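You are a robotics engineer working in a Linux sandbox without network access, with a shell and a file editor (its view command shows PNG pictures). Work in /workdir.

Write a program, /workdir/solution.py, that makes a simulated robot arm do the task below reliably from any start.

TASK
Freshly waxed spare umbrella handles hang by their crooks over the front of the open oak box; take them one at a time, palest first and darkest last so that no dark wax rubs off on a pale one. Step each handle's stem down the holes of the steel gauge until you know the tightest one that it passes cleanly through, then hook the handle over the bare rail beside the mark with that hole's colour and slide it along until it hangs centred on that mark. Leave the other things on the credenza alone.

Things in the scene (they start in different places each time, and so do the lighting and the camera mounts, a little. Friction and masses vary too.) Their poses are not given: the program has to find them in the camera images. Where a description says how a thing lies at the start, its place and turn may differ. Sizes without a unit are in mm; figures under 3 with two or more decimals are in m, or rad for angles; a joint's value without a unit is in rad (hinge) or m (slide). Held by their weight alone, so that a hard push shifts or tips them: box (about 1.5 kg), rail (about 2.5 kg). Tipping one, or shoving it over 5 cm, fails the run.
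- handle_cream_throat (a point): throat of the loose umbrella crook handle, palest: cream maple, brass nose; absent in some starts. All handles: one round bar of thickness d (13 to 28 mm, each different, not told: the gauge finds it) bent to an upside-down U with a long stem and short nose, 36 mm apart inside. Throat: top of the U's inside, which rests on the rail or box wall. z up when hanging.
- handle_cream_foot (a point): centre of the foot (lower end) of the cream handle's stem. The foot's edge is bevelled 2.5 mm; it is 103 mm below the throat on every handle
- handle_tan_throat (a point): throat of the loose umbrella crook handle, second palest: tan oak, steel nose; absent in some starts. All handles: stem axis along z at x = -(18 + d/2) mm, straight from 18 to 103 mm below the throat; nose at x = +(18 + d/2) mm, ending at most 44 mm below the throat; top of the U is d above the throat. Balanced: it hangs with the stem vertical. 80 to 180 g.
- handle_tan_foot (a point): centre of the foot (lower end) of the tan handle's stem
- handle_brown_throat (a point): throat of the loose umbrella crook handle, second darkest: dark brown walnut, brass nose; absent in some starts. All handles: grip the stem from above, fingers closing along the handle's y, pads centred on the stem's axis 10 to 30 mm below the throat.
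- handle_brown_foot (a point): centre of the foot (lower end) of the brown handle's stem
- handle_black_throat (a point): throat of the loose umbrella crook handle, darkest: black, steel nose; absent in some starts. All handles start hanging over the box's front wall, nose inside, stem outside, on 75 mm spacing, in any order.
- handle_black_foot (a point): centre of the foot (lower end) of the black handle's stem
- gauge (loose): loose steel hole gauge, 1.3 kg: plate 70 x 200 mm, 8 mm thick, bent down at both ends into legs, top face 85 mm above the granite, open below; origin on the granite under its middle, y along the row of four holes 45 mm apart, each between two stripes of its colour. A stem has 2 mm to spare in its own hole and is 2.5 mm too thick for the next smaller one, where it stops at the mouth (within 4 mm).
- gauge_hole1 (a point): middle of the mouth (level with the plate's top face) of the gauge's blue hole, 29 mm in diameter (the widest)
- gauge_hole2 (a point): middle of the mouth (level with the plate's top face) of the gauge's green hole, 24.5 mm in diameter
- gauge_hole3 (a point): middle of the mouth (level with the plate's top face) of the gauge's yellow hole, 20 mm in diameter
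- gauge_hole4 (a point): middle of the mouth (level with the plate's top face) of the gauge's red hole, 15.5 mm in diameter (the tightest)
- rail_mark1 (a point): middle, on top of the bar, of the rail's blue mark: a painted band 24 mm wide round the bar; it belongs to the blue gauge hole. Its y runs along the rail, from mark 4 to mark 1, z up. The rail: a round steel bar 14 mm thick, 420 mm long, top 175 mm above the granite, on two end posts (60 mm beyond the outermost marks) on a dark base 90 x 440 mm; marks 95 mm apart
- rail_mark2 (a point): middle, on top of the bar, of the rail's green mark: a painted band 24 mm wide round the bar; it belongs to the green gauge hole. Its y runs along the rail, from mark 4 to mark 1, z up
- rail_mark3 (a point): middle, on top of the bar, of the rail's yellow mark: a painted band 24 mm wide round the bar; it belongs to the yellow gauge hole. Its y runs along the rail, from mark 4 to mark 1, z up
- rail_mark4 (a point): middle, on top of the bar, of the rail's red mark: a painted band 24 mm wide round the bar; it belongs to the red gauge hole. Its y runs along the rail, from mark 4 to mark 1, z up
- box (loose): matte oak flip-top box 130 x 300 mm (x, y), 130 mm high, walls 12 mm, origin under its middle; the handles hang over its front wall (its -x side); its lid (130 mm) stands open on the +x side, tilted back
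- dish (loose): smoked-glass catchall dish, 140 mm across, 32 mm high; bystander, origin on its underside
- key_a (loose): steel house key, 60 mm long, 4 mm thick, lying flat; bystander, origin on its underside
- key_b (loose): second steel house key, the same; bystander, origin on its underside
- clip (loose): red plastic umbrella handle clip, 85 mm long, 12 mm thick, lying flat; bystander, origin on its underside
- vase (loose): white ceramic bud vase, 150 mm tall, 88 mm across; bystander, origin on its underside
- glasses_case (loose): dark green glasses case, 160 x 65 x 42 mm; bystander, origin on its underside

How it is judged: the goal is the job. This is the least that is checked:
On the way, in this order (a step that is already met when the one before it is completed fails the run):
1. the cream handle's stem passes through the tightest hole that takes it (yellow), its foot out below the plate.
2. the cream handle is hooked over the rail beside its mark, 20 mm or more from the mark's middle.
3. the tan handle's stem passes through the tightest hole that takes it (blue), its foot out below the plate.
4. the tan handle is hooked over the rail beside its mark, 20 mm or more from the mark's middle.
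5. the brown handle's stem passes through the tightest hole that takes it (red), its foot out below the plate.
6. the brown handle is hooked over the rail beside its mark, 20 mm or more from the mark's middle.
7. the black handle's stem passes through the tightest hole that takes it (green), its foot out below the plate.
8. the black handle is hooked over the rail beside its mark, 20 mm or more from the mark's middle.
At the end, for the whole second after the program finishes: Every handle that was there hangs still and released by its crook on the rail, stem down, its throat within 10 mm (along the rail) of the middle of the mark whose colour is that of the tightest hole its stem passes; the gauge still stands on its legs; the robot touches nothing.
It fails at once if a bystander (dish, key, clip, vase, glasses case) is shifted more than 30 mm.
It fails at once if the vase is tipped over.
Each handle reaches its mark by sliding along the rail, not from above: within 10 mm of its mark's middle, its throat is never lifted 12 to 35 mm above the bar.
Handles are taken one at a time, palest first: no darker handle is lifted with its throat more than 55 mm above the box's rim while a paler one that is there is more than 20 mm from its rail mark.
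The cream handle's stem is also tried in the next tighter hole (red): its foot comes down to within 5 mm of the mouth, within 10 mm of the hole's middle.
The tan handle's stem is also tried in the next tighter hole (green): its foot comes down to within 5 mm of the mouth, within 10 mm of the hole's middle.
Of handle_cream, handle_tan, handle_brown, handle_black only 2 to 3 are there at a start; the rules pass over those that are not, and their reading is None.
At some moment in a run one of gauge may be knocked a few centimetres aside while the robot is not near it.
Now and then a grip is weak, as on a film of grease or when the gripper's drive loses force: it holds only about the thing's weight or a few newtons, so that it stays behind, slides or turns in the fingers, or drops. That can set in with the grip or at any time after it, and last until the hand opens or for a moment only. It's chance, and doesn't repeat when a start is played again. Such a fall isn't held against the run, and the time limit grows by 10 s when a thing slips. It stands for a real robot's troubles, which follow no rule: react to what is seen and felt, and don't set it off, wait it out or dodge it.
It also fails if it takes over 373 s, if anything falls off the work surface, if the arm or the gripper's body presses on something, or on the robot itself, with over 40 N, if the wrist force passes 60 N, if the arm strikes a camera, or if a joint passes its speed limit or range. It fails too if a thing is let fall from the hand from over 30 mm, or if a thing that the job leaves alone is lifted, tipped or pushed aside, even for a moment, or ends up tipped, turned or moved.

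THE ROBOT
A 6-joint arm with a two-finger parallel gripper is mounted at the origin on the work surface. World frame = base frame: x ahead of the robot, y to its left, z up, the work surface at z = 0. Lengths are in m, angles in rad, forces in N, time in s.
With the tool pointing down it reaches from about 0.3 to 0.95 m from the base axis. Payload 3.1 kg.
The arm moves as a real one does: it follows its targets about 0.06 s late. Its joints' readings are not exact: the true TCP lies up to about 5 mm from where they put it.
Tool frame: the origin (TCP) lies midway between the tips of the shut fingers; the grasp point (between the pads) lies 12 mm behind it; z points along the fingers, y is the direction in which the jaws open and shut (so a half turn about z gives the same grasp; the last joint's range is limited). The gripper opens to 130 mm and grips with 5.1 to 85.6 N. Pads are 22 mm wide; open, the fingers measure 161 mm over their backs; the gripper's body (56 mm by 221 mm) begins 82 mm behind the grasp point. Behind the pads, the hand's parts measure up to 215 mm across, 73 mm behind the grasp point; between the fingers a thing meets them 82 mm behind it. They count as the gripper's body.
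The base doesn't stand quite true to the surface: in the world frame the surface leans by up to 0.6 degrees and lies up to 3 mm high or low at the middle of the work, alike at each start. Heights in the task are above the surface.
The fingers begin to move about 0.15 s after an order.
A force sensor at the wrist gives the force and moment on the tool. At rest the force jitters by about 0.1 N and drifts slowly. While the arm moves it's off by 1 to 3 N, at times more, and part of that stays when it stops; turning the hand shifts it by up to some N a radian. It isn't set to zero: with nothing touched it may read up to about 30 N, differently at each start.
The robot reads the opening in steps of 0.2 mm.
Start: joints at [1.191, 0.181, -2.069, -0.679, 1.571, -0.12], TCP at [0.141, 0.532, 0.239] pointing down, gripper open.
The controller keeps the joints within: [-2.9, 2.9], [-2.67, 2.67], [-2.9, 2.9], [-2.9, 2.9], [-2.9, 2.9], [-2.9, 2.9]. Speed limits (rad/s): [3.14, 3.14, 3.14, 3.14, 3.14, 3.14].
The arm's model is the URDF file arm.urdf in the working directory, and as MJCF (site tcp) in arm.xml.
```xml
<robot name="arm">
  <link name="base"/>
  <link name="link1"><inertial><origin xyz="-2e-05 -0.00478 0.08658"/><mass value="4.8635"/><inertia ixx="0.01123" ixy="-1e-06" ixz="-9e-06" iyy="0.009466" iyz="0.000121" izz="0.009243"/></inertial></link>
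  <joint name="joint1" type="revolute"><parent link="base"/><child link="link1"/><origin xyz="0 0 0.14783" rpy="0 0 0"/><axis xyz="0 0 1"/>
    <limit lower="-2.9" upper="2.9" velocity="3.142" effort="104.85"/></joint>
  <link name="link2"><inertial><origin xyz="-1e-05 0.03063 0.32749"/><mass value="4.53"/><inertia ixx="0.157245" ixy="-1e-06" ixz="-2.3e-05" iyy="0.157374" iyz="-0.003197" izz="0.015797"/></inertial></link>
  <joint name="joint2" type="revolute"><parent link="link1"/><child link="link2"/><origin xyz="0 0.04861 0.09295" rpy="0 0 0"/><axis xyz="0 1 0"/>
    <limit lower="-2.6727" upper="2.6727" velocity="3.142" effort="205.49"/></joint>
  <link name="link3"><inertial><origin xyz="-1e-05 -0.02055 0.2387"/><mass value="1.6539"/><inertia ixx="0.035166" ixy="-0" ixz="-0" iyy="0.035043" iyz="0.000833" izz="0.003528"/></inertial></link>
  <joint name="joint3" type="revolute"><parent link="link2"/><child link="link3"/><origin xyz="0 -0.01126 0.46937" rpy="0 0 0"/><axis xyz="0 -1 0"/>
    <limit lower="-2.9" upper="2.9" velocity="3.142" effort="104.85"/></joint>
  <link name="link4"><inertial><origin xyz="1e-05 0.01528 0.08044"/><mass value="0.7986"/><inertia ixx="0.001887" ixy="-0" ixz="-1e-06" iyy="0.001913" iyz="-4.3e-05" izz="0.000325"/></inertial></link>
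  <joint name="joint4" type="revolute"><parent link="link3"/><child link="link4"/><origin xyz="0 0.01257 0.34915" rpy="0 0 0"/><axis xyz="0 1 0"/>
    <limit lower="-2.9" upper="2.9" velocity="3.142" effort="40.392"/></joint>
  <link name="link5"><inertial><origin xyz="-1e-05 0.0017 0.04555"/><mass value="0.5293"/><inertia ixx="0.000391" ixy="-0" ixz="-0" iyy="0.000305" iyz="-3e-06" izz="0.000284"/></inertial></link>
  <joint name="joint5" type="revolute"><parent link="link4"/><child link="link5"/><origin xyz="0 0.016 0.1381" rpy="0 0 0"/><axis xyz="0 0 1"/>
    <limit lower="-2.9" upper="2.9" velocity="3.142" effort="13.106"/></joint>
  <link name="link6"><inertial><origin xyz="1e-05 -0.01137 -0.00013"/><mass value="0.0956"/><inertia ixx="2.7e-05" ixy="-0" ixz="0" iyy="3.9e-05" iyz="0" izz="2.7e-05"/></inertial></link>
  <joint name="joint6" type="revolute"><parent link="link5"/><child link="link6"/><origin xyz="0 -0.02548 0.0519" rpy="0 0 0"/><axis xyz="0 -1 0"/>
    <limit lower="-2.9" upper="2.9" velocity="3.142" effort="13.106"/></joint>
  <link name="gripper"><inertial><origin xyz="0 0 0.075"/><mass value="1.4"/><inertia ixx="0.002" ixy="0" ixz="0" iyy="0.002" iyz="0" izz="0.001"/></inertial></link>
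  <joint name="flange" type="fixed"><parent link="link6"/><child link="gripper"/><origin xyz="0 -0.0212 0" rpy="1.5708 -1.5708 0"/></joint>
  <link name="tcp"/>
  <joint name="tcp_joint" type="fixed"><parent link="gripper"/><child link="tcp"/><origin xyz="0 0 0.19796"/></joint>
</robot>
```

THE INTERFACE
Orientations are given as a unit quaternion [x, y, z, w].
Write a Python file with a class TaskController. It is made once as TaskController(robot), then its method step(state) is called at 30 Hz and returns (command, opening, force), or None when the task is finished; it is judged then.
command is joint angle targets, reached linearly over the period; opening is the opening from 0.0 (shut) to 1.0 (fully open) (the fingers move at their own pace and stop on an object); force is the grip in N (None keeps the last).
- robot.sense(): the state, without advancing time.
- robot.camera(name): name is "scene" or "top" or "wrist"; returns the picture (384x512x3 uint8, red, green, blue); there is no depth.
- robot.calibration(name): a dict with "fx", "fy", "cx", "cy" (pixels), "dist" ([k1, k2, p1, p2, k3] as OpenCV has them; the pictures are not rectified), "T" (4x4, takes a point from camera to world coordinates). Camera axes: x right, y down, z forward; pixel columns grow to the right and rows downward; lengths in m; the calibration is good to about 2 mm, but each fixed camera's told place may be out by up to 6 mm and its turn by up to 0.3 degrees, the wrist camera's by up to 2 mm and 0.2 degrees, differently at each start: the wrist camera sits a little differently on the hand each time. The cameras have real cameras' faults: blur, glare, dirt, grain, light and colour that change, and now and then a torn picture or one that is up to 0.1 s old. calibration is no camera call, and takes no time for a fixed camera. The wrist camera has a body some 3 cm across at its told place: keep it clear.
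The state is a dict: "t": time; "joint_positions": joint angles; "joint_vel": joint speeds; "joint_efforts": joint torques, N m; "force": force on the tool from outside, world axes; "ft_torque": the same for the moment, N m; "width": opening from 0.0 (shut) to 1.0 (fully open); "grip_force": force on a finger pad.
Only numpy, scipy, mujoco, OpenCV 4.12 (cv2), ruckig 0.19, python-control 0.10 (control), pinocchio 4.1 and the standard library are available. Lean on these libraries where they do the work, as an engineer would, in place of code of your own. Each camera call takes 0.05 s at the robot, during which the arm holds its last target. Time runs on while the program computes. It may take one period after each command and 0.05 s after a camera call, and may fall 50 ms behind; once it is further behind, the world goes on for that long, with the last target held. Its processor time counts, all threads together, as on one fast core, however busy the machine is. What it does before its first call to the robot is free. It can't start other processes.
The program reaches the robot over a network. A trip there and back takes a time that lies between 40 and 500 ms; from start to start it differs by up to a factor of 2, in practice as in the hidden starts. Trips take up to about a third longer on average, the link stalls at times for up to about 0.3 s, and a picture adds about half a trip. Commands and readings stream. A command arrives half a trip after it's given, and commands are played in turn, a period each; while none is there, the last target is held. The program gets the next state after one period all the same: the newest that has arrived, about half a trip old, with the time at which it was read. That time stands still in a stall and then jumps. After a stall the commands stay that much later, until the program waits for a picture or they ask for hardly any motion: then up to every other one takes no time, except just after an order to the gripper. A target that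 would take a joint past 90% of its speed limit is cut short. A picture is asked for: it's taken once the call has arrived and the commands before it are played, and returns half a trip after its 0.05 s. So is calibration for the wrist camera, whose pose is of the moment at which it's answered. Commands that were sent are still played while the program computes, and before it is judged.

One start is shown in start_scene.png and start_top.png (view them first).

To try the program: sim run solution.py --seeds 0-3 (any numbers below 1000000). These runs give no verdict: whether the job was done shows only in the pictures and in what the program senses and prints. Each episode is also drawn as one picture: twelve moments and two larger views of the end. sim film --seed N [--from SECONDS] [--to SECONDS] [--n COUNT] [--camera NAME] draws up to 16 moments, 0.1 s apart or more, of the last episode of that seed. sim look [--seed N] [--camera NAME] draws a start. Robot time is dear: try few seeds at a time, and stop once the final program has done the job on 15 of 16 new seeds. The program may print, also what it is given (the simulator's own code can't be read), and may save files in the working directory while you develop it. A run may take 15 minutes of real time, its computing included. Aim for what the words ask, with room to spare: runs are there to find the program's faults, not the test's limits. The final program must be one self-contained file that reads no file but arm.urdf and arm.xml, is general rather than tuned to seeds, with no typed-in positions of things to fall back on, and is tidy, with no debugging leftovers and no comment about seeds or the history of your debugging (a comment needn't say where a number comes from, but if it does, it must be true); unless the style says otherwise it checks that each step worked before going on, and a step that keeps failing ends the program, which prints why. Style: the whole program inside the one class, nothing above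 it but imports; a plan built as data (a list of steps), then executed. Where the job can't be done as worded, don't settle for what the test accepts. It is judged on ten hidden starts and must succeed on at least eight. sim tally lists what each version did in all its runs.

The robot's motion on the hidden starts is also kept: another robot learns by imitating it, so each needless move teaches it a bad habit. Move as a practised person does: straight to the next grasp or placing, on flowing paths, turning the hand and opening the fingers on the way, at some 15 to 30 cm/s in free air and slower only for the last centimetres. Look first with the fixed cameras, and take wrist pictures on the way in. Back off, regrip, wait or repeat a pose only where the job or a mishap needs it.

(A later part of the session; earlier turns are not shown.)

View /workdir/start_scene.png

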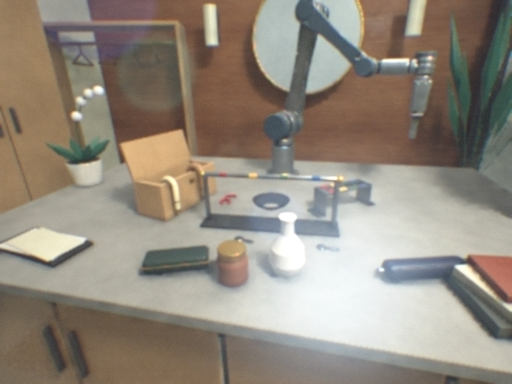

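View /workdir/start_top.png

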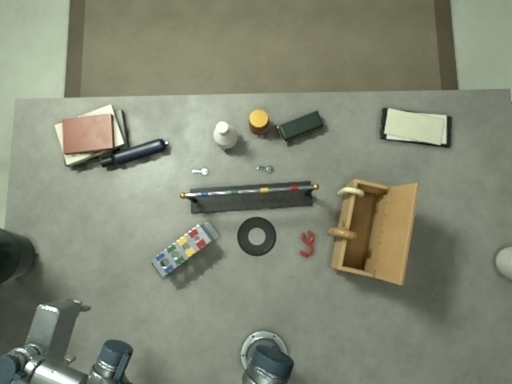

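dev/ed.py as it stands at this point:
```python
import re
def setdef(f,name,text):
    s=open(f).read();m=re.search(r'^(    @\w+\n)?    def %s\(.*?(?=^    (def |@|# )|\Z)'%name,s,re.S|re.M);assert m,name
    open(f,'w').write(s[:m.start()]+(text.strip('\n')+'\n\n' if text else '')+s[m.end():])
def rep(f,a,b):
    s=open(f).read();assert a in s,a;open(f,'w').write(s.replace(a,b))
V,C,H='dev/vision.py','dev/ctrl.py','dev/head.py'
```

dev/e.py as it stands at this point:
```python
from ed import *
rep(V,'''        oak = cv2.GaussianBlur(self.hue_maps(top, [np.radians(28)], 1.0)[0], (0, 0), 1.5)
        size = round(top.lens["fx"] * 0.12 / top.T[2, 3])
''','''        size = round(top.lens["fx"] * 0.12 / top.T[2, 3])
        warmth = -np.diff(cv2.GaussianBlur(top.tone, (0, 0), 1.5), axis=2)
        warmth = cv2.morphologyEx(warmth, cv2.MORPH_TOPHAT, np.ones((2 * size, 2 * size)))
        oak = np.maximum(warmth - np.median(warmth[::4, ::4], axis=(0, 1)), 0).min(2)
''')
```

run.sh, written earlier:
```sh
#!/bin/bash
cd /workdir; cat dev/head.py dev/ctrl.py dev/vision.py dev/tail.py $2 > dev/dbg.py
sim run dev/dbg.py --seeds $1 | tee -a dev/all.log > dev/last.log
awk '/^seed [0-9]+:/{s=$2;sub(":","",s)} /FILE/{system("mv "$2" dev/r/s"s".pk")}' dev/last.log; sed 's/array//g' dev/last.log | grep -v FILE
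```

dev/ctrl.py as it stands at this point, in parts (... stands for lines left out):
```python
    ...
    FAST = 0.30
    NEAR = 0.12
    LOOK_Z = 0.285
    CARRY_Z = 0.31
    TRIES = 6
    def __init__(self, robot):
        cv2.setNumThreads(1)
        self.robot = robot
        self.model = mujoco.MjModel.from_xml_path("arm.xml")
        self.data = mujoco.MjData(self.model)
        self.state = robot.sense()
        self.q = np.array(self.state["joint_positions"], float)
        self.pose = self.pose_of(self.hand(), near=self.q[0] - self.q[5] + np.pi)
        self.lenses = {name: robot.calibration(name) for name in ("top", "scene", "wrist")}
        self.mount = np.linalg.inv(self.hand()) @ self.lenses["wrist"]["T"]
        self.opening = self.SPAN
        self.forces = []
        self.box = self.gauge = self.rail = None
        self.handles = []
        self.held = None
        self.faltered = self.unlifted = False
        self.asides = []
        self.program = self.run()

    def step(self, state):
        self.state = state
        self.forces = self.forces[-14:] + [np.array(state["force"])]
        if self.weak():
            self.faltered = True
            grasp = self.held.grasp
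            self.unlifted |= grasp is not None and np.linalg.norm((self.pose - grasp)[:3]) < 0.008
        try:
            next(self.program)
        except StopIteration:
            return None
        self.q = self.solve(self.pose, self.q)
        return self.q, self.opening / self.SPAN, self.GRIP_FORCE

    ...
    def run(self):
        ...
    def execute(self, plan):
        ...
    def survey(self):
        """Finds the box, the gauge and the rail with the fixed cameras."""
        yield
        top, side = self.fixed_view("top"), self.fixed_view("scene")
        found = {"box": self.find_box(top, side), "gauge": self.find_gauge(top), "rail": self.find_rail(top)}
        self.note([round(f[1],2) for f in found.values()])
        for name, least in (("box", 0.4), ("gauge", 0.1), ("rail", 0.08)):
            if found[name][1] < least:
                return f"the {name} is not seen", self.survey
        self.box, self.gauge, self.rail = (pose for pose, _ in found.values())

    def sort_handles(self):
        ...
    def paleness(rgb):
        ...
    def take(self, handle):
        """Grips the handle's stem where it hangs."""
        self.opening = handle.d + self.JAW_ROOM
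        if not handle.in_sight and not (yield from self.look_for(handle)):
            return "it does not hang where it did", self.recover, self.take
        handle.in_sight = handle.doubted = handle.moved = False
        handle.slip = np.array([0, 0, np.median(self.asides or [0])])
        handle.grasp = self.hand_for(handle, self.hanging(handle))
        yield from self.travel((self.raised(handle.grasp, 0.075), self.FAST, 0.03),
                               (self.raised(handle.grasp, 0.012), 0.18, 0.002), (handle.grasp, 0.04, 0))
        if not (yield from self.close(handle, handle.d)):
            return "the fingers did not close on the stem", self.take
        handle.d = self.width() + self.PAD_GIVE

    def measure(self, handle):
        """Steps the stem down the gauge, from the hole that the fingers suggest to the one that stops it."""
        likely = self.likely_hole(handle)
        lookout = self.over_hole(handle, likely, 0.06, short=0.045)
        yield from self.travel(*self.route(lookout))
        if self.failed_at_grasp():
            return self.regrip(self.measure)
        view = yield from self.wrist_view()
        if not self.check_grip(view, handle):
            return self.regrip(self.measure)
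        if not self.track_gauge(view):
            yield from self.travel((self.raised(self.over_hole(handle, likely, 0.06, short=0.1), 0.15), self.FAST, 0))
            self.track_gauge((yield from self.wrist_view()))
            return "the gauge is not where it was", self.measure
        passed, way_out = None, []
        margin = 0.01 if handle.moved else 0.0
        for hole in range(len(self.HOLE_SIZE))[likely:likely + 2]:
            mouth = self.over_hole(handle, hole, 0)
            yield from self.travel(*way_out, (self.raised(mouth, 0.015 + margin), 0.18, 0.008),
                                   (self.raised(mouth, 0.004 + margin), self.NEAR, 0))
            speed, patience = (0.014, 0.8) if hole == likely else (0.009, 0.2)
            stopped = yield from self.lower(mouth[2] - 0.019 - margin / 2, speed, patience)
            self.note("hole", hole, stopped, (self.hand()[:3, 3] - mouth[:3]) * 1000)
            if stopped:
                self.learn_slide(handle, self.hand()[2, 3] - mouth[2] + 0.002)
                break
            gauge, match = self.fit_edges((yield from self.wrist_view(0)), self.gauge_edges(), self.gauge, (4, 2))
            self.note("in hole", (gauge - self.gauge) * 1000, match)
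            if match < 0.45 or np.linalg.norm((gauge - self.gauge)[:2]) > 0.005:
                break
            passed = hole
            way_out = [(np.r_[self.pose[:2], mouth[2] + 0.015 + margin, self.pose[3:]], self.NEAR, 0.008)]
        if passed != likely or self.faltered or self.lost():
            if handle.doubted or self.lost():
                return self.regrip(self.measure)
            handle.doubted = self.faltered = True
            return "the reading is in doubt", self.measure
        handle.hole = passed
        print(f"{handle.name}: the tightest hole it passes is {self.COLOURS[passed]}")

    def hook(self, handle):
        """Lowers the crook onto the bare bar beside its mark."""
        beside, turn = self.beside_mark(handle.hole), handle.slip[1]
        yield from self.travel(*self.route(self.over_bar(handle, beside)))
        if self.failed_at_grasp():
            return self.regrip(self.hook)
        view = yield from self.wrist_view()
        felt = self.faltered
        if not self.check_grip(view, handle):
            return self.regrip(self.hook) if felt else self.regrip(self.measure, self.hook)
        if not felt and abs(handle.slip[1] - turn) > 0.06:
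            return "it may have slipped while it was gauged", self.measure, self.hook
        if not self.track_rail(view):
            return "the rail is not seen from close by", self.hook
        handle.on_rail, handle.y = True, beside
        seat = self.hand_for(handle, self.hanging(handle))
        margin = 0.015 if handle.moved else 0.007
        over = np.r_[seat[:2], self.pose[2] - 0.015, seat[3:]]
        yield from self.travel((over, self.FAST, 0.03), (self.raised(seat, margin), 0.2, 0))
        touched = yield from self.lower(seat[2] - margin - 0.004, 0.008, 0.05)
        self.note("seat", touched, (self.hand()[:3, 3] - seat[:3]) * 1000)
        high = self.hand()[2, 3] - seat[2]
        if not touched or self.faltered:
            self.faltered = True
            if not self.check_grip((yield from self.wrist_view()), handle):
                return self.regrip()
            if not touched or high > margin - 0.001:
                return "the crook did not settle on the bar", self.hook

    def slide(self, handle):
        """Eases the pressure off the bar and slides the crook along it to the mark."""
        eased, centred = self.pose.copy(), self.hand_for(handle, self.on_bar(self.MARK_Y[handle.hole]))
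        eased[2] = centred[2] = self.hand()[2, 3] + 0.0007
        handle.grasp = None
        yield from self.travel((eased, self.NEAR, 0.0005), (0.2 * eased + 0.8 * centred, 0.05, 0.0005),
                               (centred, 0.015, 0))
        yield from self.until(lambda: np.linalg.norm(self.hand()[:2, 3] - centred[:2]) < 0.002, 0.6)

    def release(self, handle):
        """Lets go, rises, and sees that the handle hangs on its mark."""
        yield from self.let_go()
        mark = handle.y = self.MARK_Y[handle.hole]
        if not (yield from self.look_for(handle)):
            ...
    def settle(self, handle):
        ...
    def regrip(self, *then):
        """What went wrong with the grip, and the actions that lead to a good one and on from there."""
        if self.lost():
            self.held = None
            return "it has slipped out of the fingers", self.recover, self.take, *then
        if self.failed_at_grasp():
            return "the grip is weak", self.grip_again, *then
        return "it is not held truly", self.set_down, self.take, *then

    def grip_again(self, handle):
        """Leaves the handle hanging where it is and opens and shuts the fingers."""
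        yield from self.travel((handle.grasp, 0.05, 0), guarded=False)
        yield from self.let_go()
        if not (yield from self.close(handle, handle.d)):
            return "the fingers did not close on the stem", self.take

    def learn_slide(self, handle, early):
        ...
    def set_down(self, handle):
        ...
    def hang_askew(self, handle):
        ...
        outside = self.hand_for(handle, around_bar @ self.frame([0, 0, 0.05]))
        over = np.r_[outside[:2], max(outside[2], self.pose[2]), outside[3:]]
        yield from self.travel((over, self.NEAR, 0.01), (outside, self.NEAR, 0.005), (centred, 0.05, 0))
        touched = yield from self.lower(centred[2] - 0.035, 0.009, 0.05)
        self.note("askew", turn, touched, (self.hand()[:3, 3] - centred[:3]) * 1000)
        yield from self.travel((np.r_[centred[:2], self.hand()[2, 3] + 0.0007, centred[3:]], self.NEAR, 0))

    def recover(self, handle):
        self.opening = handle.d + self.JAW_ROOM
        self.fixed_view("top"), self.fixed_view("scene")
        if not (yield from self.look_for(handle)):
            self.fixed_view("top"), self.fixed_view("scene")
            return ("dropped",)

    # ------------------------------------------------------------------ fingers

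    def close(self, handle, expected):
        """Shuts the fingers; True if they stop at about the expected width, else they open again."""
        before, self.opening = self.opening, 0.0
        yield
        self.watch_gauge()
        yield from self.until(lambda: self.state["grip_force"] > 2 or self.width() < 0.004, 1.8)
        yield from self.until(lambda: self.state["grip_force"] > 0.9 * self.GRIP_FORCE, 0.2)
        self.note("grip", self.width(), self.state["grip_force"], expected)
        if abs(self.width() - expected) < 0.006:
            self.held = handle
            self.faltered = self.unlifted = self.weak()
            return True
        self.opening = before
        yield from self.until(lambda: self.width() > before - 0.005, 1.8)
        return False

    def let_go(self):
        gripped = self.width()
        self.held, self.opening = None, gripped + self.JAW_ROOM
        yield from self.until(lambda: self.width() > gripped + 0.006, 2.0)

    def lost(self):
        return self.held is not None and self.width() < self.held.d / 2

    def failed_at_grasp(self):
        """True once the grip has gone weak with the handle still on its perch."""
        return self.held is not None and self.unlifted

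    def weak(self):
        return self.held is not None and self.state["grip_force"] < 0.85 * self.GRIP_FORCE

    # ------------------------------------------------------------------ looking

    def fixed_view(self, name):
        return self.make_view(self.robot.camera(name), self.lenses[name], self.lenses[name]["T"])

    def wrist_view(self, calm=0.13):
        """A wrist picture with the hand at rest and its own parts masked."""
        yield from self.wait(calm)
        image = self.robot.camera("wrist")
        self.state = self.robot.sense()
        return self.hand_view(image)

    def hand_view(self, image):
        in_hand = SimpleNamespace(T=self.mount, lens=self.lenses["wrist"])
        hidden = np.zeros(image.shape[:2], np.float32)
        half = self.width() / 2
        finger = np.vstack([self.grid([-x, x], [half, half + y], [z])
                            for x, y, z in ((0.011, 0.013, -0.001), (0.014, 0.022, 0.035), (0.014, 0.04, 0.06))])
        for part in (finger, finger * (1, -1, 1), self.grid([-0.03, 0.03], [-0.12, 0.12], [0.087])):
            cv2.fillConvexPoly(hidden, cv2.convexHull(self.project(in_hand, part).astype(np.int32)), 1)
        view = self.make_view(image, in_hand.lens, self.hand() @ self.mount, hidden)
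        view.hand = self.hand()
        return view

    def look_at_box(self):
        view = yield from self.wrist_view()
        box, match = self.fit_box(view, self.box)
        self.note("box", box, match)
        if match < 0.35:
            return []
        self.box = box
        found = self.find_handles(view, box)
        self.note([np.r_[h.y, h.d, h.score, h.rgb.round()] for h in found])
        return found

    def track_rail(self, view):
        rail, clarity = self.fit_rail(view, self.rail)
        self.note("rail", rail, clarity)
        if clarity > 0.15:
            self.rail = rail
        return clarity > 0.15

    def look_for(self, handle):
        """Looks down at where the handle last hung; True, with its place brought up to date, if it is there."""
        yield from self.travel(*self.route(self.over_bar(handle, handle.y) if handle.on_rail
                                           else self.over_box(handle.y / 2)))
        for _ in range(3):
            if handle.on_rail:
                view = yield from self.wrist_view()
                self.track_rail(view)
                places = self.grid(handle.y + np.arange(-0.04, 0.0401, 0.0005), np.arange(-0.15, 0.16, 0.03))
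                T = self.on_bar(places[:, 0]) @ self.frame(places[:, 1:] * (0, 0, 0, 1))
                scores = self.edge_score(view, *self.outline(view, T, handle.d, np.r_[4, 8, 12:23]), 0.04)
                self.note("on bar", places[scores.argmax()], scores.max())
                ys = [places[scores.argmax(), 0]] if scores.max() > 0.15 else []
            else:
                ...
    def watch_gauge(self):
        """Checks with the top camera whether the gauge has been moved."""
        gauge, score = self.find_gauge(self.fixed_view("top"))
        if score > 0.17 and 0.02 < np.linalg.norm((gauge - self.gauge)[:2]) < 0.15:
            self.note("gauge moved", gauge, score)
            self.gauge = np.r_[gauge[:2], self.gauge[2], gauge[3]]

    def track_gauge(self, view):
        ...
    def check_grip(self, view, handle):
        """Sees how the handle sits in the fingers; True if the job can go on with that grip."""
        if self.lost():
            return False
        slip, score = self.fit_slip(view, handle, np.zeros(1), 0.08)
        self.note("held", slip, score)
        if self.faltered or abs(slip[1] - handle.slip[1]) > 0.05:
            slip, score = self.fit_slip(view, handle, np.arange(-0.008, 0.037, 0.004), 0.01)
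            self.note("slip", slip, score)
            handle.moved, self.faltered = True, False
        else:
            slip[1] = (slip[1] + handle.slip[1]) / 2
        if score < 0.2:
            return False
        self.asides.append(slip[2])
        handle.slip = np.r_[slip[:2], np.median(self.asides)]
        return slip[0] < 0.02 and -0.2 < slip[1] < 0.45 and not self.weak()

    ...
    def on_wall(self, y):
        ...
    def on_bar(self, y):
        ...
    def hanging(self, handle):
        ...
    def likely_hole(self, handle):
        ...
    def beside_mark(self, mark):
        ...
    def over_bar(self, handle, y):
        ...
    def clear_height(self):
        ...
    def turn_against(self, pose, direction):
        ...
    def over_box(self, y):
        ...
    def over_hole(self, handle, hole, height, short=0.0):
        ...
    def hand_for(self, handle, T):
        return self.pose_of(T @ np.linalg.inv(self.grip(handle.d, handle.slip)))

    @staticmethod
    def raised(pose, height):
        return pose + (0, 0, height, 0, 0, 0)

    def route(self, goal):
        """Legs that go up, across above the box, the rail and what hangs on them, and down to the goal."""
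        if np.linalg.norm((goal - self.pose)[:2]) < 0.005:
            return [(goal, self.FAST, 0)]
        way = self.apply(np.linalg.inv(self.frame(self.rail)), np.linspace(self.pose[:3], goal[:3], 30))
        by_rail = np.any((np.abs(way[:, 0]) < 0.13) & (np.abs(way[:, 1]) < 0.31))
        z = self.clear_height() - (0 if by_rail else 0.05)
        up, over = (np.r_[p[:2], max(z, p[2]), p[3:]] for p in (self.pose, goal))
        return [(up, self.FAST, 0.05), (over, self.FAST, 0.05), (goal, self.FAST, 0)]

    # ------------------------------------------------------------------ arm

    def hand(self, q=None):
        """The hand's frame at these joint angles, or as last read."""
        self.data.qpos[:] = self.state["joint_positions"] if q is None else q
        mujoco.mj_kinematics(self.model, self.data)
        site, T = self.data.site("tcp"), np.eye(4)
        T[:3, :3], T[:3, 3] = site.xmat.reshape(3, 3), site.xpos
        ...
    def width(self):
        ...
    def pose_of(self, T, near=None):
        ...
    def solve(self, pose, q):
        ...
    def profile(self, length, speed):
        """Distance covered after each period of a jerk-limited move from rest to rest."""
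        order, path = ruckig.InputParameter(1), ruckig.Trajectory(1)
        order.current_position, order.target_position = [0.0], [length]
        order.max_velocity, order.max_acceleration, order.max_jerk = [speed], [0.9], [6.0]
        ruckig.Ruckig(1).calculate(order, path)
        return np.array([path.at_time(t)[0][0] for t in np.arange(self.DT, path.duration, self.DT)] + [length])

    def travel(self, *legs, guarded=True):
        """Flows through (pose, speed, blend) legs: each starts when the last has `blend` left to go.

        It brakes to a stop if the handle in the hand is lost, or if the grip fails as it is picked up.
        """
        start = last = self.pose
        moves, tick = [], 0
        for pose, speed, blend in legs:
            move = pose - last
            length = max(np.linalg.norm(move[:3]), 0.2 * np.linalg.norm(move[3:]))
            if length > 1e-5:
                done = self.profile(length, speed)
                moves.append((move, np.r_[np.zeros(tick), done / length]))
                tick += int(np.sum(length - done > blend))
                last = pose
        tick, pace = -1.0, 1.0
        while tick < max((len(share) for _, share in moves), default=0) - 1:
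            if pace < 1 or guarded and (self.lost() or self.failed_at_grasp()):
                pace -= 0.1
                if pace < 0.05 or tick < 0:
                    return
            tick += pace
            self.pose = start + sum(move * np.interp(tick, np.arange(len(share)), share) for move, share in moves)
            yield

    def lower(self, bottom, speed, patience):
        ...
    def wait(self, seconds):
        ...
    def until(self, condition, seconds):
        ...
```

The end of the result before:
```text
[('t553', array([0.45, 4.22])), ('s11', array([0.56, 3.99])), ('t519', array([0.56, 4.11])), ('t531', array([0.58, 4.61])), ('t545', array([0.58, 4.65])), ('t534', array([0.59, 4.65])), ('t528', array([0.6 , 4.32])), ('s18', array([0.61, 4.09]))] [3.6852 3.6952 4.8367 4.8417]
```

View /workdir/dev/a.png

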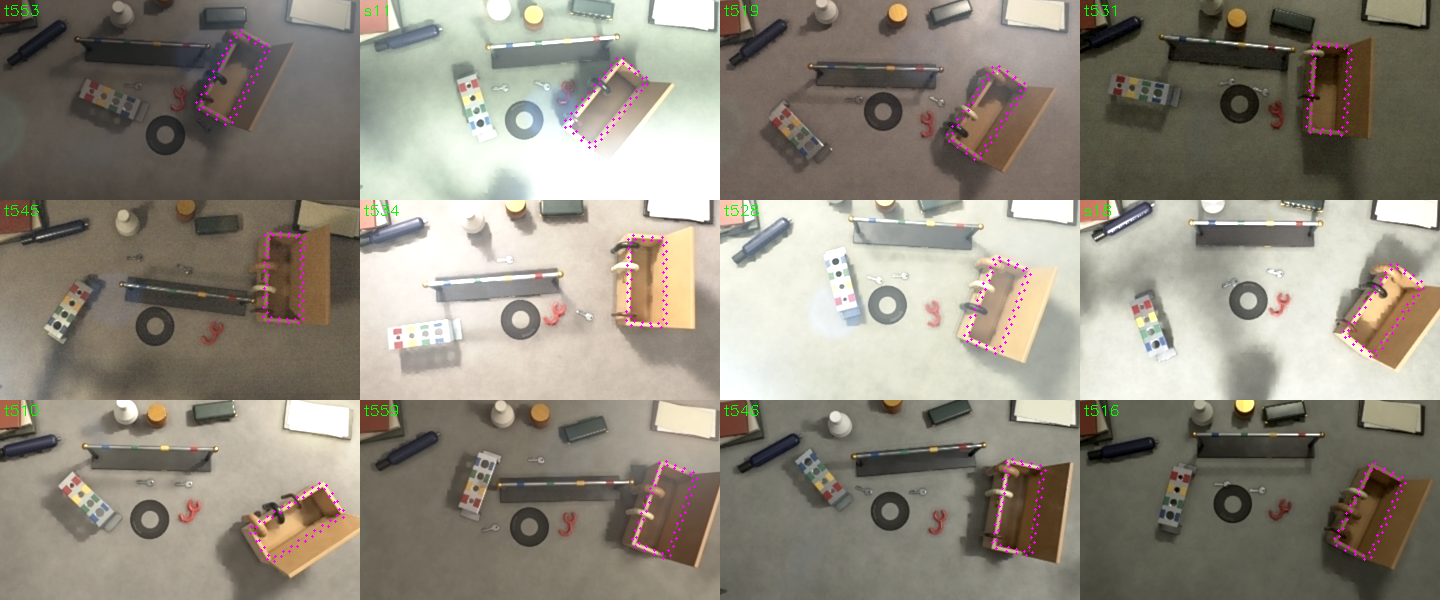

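```bash
cd /workdir; cat > dev/e.py <<'E'
from ed import *
for n in('failed_at_grasp','grip_again'): setdef(C,n,'')
rep(C,'''        if self.weak():
            self.faltered = True
            grasp = self.held.grasp
            self.unlifted |= grasp is not None and np.linalg.norm((self.pose - grasp)[:3]) < 0.008
''',"        self.faltered |= self.weak()\n")
rep(C,"self.faltered = self.unlifted = ","self.faltered = ")
rep(C,"        if self.failed_at_grasp():\n            return self.regrip(self.measure)\n","")
rep(C,"        if self.failed_at_grasp():\n            return self.regrip(self.hook)\n","")
rep(C,'''        if self.failed_at_grasp():
            return "the grip is weak", self.grip_again, *then
''','')
rep(C,"def travel(self, *legs, guarded=True):","def travel(self, *legs):")
rep(C,"guarded and (self.lost() or self.failed_at_grasp())","self.lost()")
rep(C,", or if the grip fails as it is picked up","")
rep(C,"        handle.grasp = None\n","")
rep(C,"handle.grasp","grasp")
rep(C,'(("box", 0.4), ("gauge", 0.1), ("rail", 0.08))','(("box", 0.35), ("gauge", 0.33), ("rail", 0.42))')
rep(C,"if score > 0.17 and 0.02","if score > 0.45 and 0.02")
rep(C,"        self.box, self.gauge, self.rail = (pose for pose, _ in found.values())\n","        self.box, self.gauge, self.rail = (pose for pose, _ in found.values())\n        self.first_view = top\n")
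rep(C,"        self.box = self.gauge = self.rail = None\n","        self.home = self.pose.copy()\n        self.box = self.gauge = self.rail = self.first_view = None\n")
rep(C,'''                return f"the {name} is not seen", self.survey''','''                yield from self.wait(1.0)
                return f"the {name} is not seen", self.survey''')
rep(C,"handle.moved, self.faltered = True, False","handle.moved |= abs(slip[1] - handle.slip[1]) > 0.015 or abs(slip[0] - handle.slip[0]) > 0.002\n            self.faltered = False")
setdef(C,'slide','''
    def slide(self, handle):
        """Eases the pressure off the bar and slides the crook along it to the mark."""
        eased, centred = self.pose.copy(), self.hand_for(handle, self.on_bar(self.MARK_Y[handle.hole]))
        eased[2], centred[2] = self.hand()[2, 3] + (0.0022, 0.0008)
        nearly = np.r_[0.2 * eased[:2] + 0.8 * centred[:2], centred[2] + 0.0005, centred[3:]]
        yield from self.travel((eased, self.NEAR, 0.0005), (nearly, 0.05, 0.0005), (centred, 0.015, 0))
        yield from self.until(lambda: np.linalg.norm(self.hand()[:2, 3] - centred[:2]) < 0.0015, 0.6)
''')
setdef(C,'recover','''
    def recover(self, handle):
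        """Finds a handle that has left the fingers: still hanging where it was, or else fallen."""
        self.opening = handle.d + self.JAW_ROOM
        nearby = np.linalg.norm(self.hanging(handle)[:2, 3] - self.pose[:2]) < 0.15
        if not (nearby and (yield from self.look_for(handle))):
            return "it has fallen", self.find_fallen, self.pick_up
        return (yield from self.settle(handle)) if handle.on_rail else None

    def find_fallen(self, handle):
        """Clears the top camera's view and finds the handle lying on the granite."""
        yield from self.travel(*self.route(self.home))
        handle.lie, score = self.find_lying(self.fixed_view("top"), handle.d)
        self.note("fallen", handle.lie, score)
        if score < 0.45:
            return "it is not seen lying on the granite", self.find_fallen
        handle.lie[2] += self.box[2]

    def pick_up(self, handle):
        """Grips a lying handle across its crook, the hand leaning far over, and hangs it on the bare bar.

        Where there is no room for that, it first lays the handle somewhere else.
        """
        middle = self.apply(self.lying(handle.lie, handle.d), (0, 0, -0.04))[:2]
        self.opening = self.SPAN
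        lookout = np.r_[middle + 0.01 * self.unit(middle), self.LOOK_Z, np.arctan2(*middle[::-1]) + np.pi, 0, 0]
        yield from self.travel(*self.route(lookout))
        lie, score = self.fit_lying((yield from self.wrist_view()), handle.lie, handle.d)
        self.note("lying", lie, score)
        if score < 0.25:
            return "it is not seen from close by", self.find_fallen, self.pick_up
        grasp = self.crook_grasp(lie, handle.d)
        if not self.has_room(grasp, self.SPAN):
            return (yield from self.move_to_room(handle, lie))
        across = 2 * (self.CROOK + handle.d)
        grip = yield from self.grip_lying(handle, lie, grasp, across)
        if grip is None:
            return "the fingers did not close on the crook", self.pick_up
        places = [y for y in np.r_[self.beside_mark(np.arange(4)), np.delete(self.MARK_Y, self.likely_hole(handle))]
                  if all(abs(y - other.y) > 0.06 for other in self.handles if other.on_rail)]
        seats = {y: self.pose_of(self.on_bar(y) @ np.linalg.inv(grip)) for y in places}
        y = max(places, key=lambda y: min(self.clearance(seats[y], across), 0.02) - 0.01 * abs(y))
        self.note("park", y, seats[y], self.clearance(seats[y], across))
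        handle.on_rail, handle.y = True, y
        yield from self.put(seats[y])
        return (yield from self.recover(handle))

    def move_to_room(self, handle, lie):
        """Lifts a lying handle from above and lays it on bare granite where the hand can lean over."""
        T = self.lying(lie, handle.d)
        heading = np.arctan2(T[1, 2], T[0, 2])
        holds = ((self.stem_point(handle.d, 0.064), 0), ((0, 0, handle.d / 2), np.pi / 2),
                 (self.stem_point(handle.d, 0.088), 0))
        grasps = (self.floor_grasp(self.apply(T, point), heading + turn + half, lean)
                  for lean in (0, 0.3, -0.3, 0.6, -0.6) for point, turn in holds for half in (0, np.pi))
        grasp = next((g for g in grasps if self.has_room(g, handle.d + self.JAW_ROOM)), None)
        if grasp is None:
            return ("it lies where the hand cannot reach it",)
        for spot in self.bare_spots(self.first_view):
            for yaw in lie[3] + np.radians(sorted(range(-180, 180, 30), key=abs)):
                new = np.r_[0, 0, lie[2], yaw, lie[4:]]
                new[:2] = spot - self.apply(self.lying(new, handle.d), (0, 0, -0.035))[:2]
                carried = self.pose_of(self.lying(new, handle.d) @ np.linalg.inv(T) @ self.frame(grasp))
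                if self.has_room(self.crook_grasp(new, handle.d), self.SPAN, 3) and self.has_room(carried, self.SPAN):
                    grip = yield from self.grip_lying(handle, lie, grasp, handle.d)
                    if grip is None:
                        return "the fingers did not close on it", self.pick_up
                    yield from self.put(self.pose_of(self.lying(new, handle.d) @ np.linalg.inv(grip)))
                    handle.lie = new
                    return "it had to be moved to make room for the hand", self.pick_up
        return ("there is no room to turn it upright",)

    def grip_lying(self, handle, lie, grasp, width):
        """Feels for the granite with the fingertips and grips just above it; gives the handle's pose in the hand."""
        handle.on_rail, handle.slip = False, np.zeros(3)
        self.opening = width + 0.022
        yield from self.travel(*self.route(self.raised(grasp, 0.03), 0.2))
        if (yield from self.lower(grasp[2] - 0.008, 0.012, 0.05)):
            yield from self.travel((np.r_[grasp[:2], self.hand()[2, 3] + 0.002, grasp[3:]], self.NEAR, 0))
        if not (yield from self.close(handle, width)):
            return None
        return np.linalg.inv(self.hand()) @ self.lying(lie, handle.d)

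    def put(self, pose):
        """Carries the handle over, lowers it by feel and lets go."""
        yield from self.travel(*self.route(self.raised(pose, 0.018), 0.2))
        yield from self.lower(pose[2] - 0.02, 0.009, 0.05)
        self.note("put", (self.hand()[:3, 3] - pose[:3]) * 1000)
        yield from self.travel((np.r_[self.pose[:2], self.hand()[2, 3] + 0.001, self.pose[3:]], self.NEAR, 0))
        yield from self.let_go(0.02)
''')
rep(C,"def let_go(self):","def let_go(self, room=JAW_ROOM):")
rep(C,"gripped + self.JAW_ROOM","gripped + room")
rep(C,"def close(self, handle, expected):","def close(self, handle, expected, meanwhile=None):")
rep(C,"        yield\n        self.watch_gauge()\n","        yield\n        if meanwhile:\n            meanwhile()\n")
rep(C,"self.close(handle, handle.d)","self.close(handle, handle.d, meanwhile=self.watch_gauge)")
rep(C,"def route(self, goal):","def route(self, goal, speed=FAST):")
rep(C,"[(goal, self.FAST, 0)]","[(goal, speed, 0)]")
rep(C,"[(up, self.FAST, 0.05), (over, self.FAST, 0.05), (goal, self.FAST, 0)]","[(up, speed, 0.05), (over, speed, 0.05), (goal, speed, 0)]")
rep(C,"np.linalg.norm((goal - self.pose)[:2]) < 0.005:","np.linalg.norm((goal - self.pose) * (1, 1, 0, 0.05, 0.05, 0.05)) < 0.005:")
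rep(C,'''    # ------------------------------------------------------------------ arm
''','''    def floor_grasp(self, point, heading, lean):
        """Hand pose with the fingertips on the granite and the pads on either side of a point."""
        height = 0.011 * abs(np.sin(lean))
        ahead = np.tan(lean) * (point[2] - self.box[2] - height)
        xy = point[:2] - ahead * np.array([np.cos(heading), np.sin(heading)])
        return self.pose_of(self.frame(np.r_[xy, self.box[2] + height, heading, lean]))

    def crook_grasp(self, lie, d):
        T = self.lying(lie, d)
        return self.floor_grasp(self.apply(T, (0, 0, -0.022)), np.arctan2(T[1, 2], T[0, 2]), 0.95)

    def clearance(self, pose, opening):
        """Least distance from the hand, camera and wrist to the box, gauge, rail and hung handles."""
        parts = np.vstack([self.grid([-0.011, 0.011], [-opening / 2 - 0.012, opening / 2 + 0.012], [0, 0.03, 0.06]),
                           self.grid([-0.028, 0, 0.028], np.linspace(-0.11, 0.11, 12), np.linspace(0.094, 0.2, 6)),
                           self.grid([-0.04, 0, 0.04], [-0.04, 0, 0.04], [0.22, 0.26]),
                           self.mount[:3, 3] + self.grid(*[[-0.015, 0.015]] * 3)])
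        blocks = [(self.box, (0, 0, 0.065), (0.065, 0.15, 0.065)), (self.box, (0.08, 0, 0.19), (0.025, 0.15, 0.07)),
                  (self.box, (-0.06, 0, 0.09), (0.045, 0.135, 0.07)), (self.gauge, (0, 0, 0.043), (0.035, 0.11, 0.043)),
                  (self.rail, (0, 0, 0.168), (0.009, 0.225, 0.009))]
        blocks += [(self.rail, (0, y, 0.09), (0.01, 0.01, 0.09)) for y in (-0.203, 0.203)]
        blocks += [(self.rail, (0, h.y, 0.137), (0.045, 0.014, 0.065)) for h in self.handles if h.on_rail]
        points = self.apply(self.frame(pose), parts)
        return min((np.abs(self.apply(np.linalg.inv(self.frame(owner)), points) - centre) - half).max(1).min()
                   for owner, centre, half in blocks)

    def has_room(self, pose, opening, margin=1):
        """True if the hand is clear at this pose, and the arm reaches it with its wrist well above the granite."""
        if min(self.clearance(self.raised(pose, z), opening) for z in np.arange(0, 0.2, 0.02)) < 0.007 * margin:
            return False
        q = self.q
        for between in np.linspace(self.pose, pose, 80):
            q = self.solve(between, q)
        reached = np.abs(self.hand(q) - self.frame(pose)).max() < 0.002
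        return (reached and self.data.body("link4").xpos[2] > 0.16 + 0.015 * margin
                and np.all(np.abs(q) < self.model.jnt_range[:, 1] - 0.08 * margin))

    # ------------------------------------------------------------------ arm
''')
open(V,'a').write('''    def lying(self, lie, d):
        """Frame of a handle on its side, from the pose of the middle of its stem."""
        return self.frame(lie) @ self.frame(-self.stem_point(d, 0.06))

    def find_lying(self, view, d):
        """Lie and score of a handle that was not on the granite in the first picture."""
        change = np.log(view.tone / self.first_view.tone)
        change = np.linalg.norm(cv2.GaussianBlur(change, (0, 0), 1) - cv2.blur(change, (61, 61)), axis=2)
        pixels = self.grid(np.arange(0, change.shape[1], 2), np.arange(0, change.shape[0], 2))
        spots = self.on_plane(view, pixels, d / 2)
        spots = spots[np.argsort(-change[::2, ::2].T.ravel() * self.reachable(spots))[:900]]
        turns = self.grid(np.radians(np.arange(0, 360, 12)), [0], [-np.pi / 2, np.pi / 2])
        lies = np.c_[np.repeat(spots, len(turns), 0), np.tile(turns, (len(spots), 1))]

        def changed(lies):
            spine = self.apply(self.lying(lies, d), self.spine(d)[0][1::2])
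            return np.minimum(self.sample(change, self.project(view, spine)) / 0.15, 1).mean(1)

        def score(lies):
            return (changed(lies) + 2 * self.edge_score(view, *self.outline(view, self.lying(lies, d), slice(None)))) / 3

        lies = lies[np.argsort(-changed(lies))[:8000]]
        return max((self.climb(score, lie, (0.003, 0.003, 0, 0.06, 0, 0)) for lie in lies[np.argsort(-score(lies))[:12]]),
                   key=lambda f: f[1])

    def fit_lying(self, view, lie, d):
        def score(lies):
            return self.edge_score(view, *self.outline(view, self.lying(lies, d), slice(None)))

        shifts = np.arange(-0.024, 0.025, 0.003)
        lies = lie + self.grid(shifts, shifts, [0], np.arange(-0.24, 0.25, 0.06), [0], [0])
        return self.climb(score, lies[score(lies).argmax()], (0.0015, 0.0015, 0, 0.03, 0, 0))

    def bare_spots(self, view):
        """Places in easy reach where the granite is bare all round, the plainest first."""
        polar = self.grid(np.arange(0.34, 0.53, 0.045), np.arange(-1.2, 1.21, 0.1))
        spots = polar[:, :1] * np.c_[np.cos(polar[:, 1]), np.sin(polar[:, 1])]
        patch = self.grid(*[np.arange(-0.09, 0.091, 0.004)] * 2, [0])
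        patch = patch[np.linalg.norm(patch, axis=1) < 0.09]
        busy = cv2.GaussianBlur(np.sqrt(view.tensor[..., 0] + view.tensor[..., 2]), (0, 0), 1.5)
        clutter = self.sample(busy, self.project(view, self.apply(self.frame(spots), patch))).max(1)
        return [spots[i] for i in np.argsort(clutter) if clutter[i] < clutter.min() + 0.03]
''')
E
python dev/e.py
cat > dev/drop.py <<'E'
_D=TaskController
class TaskController(_D):
    """test only: lets the first handle fall once during a carry, and ends when it hangs on its mark"""
    n=0
    def step(s,st):
        r=super().step(st)
        if r is None: return r
        if s.n or s.held: s.n+=1
        at=50+int(s.lenses['top']['T'][0,3]*1e5)%30
        if at<s.n<at+8: return r[0],.35,r[2]
        return r
    def take(s,h):
        if h is not s.handles[0]: return ("test over",)
        return (yield from super().take(h))
E
cat > dev/f.sh <<'E'
grep -v -e ' box \[' -e ' grip 0.0[12]' -e 'on bar' -e drawn -e printed -e ' rail \[' -e 'in hole'
E
time dev/run.sh 2,3,5 dev/drop.py | sh dev/f.sh
```

```text
seed 2: stopped at 12.21 s: the program stopped with an error, or used up its computing time (12.21 s, 0.4 s of it while the program computed)
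  peaks (forces smoothed over 0.04 s; joint_speed as a share of its limit): {'wrist_N': 2.97, 'joint_speed': 0.52}
    Traceback (most recent call last):
      File "/workdir/dev/dbg.py", line 1156, in step
        r=super().step(st)
      File "/workdir/dev/dbg.py", line 1146, in step
        try: r=super().step(st)
               ~~~~~~~~~~~~^^^^
      File "/workdir/dev/dbg.py", line 81, in step
        next(self.program)
        ~~~~^^^^^^^^^^^^^^
      File "/workdir/dev/dbg.py", line 93, in run
        if (yield from self.execute(plan + [(self.settle, self.handles[-1])])):
            ^^^^^^^^^^^^^^^^^^^^^^^^^^^^^^^^^^^^^^^^^^^^^^^^^^^^^^^^^^^^^^^^^
      File "/workdir/dev/dbg.py", line 101, in execute
        fault = yield from (action(handle) if handle else action())
                ^^^^^^^^^^^^^^^^^^^^^^^^^^^^^^^^^^^^^^^^^^^^^^^^^^^
      File "/workdir/dev/dbg.py", line 321, in find_fallen
        handle.lie, score = self.find_lying(self.fixed_view("top"), handle.d)
                            ~~~~~~~~~~~~~~~^^^^^^^^^^^^^^^^^^^^^^^^^^^^^^^^^^
      File "/workdir/dev/dbg.py", line 1108, in find_lying
        lies = lies[np.argsort(-changed(lies))[:8000]]
                                ~~~~~~~^^^^^^
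      File "/workdir/dev/dbg.py", line 1103, in changed
        return np.minimum(self.sample(change, self.project(view, spine)) / 0.15, 1).mean(1)
                          ~~~~~~~~~~~^^^^^^^^^^^^^^^^^^^^^^^^^^^^^^^^^^^
      File "/workdir/dev/dbg.py", line 848, in sample
        return cv2.remap(image, where, None, cv2.INTER_LINEAR).reshape(pixels.shape[:-1] + image.shape[2:])
               ~~~~~~~~~^^^^^^^^^^^^^^^^^^^^^^^^^^^^^^^^^^^^^^
    cv2.error: OpenCV(4.12.0) /io/opencv/modules/imgproc/src/imgwarp.cpp:1713: error: (-215:Assertion failed) dst.cols < SHRT_MAX && dst.rows < SHRT_MAX && src.cols < SHRT_MAX && src.rows < SHRT_MAX in function 'remap'
    
      0.1 [0.64, 0.86, 0.97]
      4.4 [([ 0.114 ,  0.0135,  0.6782, 54.    , 36.    , 34.    ]), ([-0.036 ,  0.021 ,  0.6635, 29.    , 31.    , 35.    ])]
    10.5 s, measure (handle 1): it has slipped out of the fingers
    10.5 s, recover (handle 1): it has fallen
seed 3: stopped at 12.15 s: the program stopped with an error, or used up its computing time (12.15 s, 0.8 s of it while the program computed)
  peaks (forces smoothed over 0.04 s; joint_speed as a share of its limit): {'wrist_N': 7.12, 'joint_speed': 0.32}
    Traceback (most recent call last):
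      File "/workdir/dev/dbg.py", line 1156, in step
        r=super().step(st)
      File "/workdir/dev/dbg.py", line 1146, in step
        try: r=super().step(st)
               ~~~~~~~~~~~~^^^^
      File "/workdir/dev/dbg.py", line 81, in step
        next(self.program)
        ~~~~^^^^^^^^^^^^^^
      File "/workdir/dev/dbg.py", line 93, in run
        if (yield from self.execute(plan + [(self.settle, self.handles[-1])])):
            ^^^^^^^^^^^^^^^^^^^^^^^^^^^^^^^^^^^^^^^^^^^^^^^^^^^^^^^^^^^^^^^^^
      File "/workdir/dev/dbg.py", line 101, in execute
        fault = yield from (action(handle) if handle else action())
                ^^^^^^^^^^^^^^^^^^^^^^^^^^^^^^^^^^^^^^^^^^^^^^^^^^^
      File "/workdir/dev/dbg.py", line 321, in find_fallen
        handle.lie, score = self.find_lying(self.fixed_view("top"), handle.d)
                            ~~~~~~~~~~~~~~~^^^^^^^^^^^^^^^^^^^^^^^^^^^^^^^^^^
      File "/workdir/dev/dbg.py", line 1108, in find_lying
        lies = lies[np.argsort(-changed(lies))[:8000]]
                                ~~~~~~~^^^^^^
      File "/workdir/dev/dbg.py", line 1103, in changed
        return np.minimum(self.sample(change, self.project(view, spine)) / 0.15, 1).mean(1)
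                          ~~~~~~~~~~~^^^^^^^^^^^^^^^^^^^^^^^^^^^^^^^^^^^
      File "/workdir/dev/dbg.py", line 848, in sample
        return cv2.remap(image, where, None, cv2.INTER_LINEAR).reshape(pixels.shape[:-1] + image.shape[2:])
               ~~~~~~~~~^^^^^^^^^^^^^^^^^^^^^^^^^^^^^^^^^^^^^^
    cv2.error: OpenCV(4.12.0) /io/opencv/modules/imgproc/src/imgwarp.cpp:1713: error: (-215:Assertion failed) dst.cols < SHRT_MAX && dst.rows < SHRT_MAX && src.cols < SHRT_MAX && src.rows < SHRT_MAX in function 'remap'
    
      0.1 [0.67, 0.94, 1.02]
      4.8 [([-0.041 ,  0.021 ,  0.6964, 29.    , 28.    , 29.    ]), ([  0.039 ,   0.018 ,   0.6473, 166.    , 159.    , 142.    ])]
    10.1 s, measure (handle 1): it has slipped out of the fingers
    10.1 s, recover (handle 1): it has fallen
seed 5: stopped at 13.21 s: the program stopped with an error, or used up its computing time (13.21 s, 0.65 s of it while the program computed)
  peaks (forces smoothed over 0.04 s; joint_speed as a share of its limit): {'wrist_N': 7.07, 'joint_speed': 0.33}
    Traceback (most recent call last):
      File "/workdir/dev/dbg.py", line 1156, in step
        r=super().step(st)
      File "/workdir/dev/dbg.py", line 1146, in step
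        try: r=super().step(st)
               ~~~~~~~~~~~~^^^^
      File "/workdir/dev/dbg.py", line 81, in step
        next(self.program)
        ~~~~^^^^^^^^^^^^^^
      File "/workdir/dev/dbg.py", line 93, in run
        if (yield from self.execute(plan + [(self.settle, self.handles[-1])])):
            ^^^^^^^^^^^^^^^^^^^^^^^^^^^^^^^^^^^^^^^^^^^^^^^^^^^^^^^^^^^^^^^^^
      File "/workdir/dev/dbg.py", line 101, in execute
        fault = yield from (action(handle) if handle else action())
                ^^^^^^^^^^^^^^^^^^^^^^^^^^^^^^^^^^^^^^^^^^^^^^^^^^^
      File "/workdir/dev/dbg.py", line 321, in find_fallen
        handle.lie, score = self.find_lying(self.fixed_view("top"), handle.d)
                            ~~~~~~~~~~~~~~~^^^^^^^^^^^^^^^^^^^^^^^^^^^^^^^^^^
      File "/workdir/dev/dbg.py", line 1108, in find_lying
        lies = lies[np.argsort(-changed(lies))[:8000]]
                                ~~~~~~~^^^^^^
      File "/workdir/dev/dbg.py", line 1103, in changed
        return np.minimum(self.sample(change, self.project(view, spine)) / 0.15, 1).mean(1)
                          ~~~~~~~~~~~^^^^^^^^^^^^^^^^^^^^^^^^^^^^^^^^^^^
      File "/workdir/dev/dbg.py", line 848, in sample
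        return cv2.remap(image, where, None, cv2.INTER_LINEAR).reshape(pixels.shape[:-1] + image.shape[2:])
               ~~~~~~~~~^^^^^^^^^^^^^^^^^^^^^^^^^^^^^^^^^^^^^^
    cv2.error: OpenCV(4.12.0) /io/opencv/modules/imgproc/src/imgwarp.cpp:1713: error: (-215:Assertion failed) dst.cols < SHRT_MAX && dst.rows < SHRT_MAX && src.cols < SHRT_MAX && src.rows < SHRT_MAX in function 'remap'
    
      0.1 [0.65, 0.81, 0.91]
      5.3 [([  0.042 ,   0.018 ,   0.7435, 171.    , 176.    , 156.    ]), ([ -0.033 ,   0.027 ,   0.5454, 122.    , 102.    ,  77.    ])]
    11.0 s, measure (handle 1): it has slipped out of the fingers
    11.0 s, recover (handle 1): it has fallen
3 run

real	1m8.150s
user	0m0.114s
sys	0m0.056s
```

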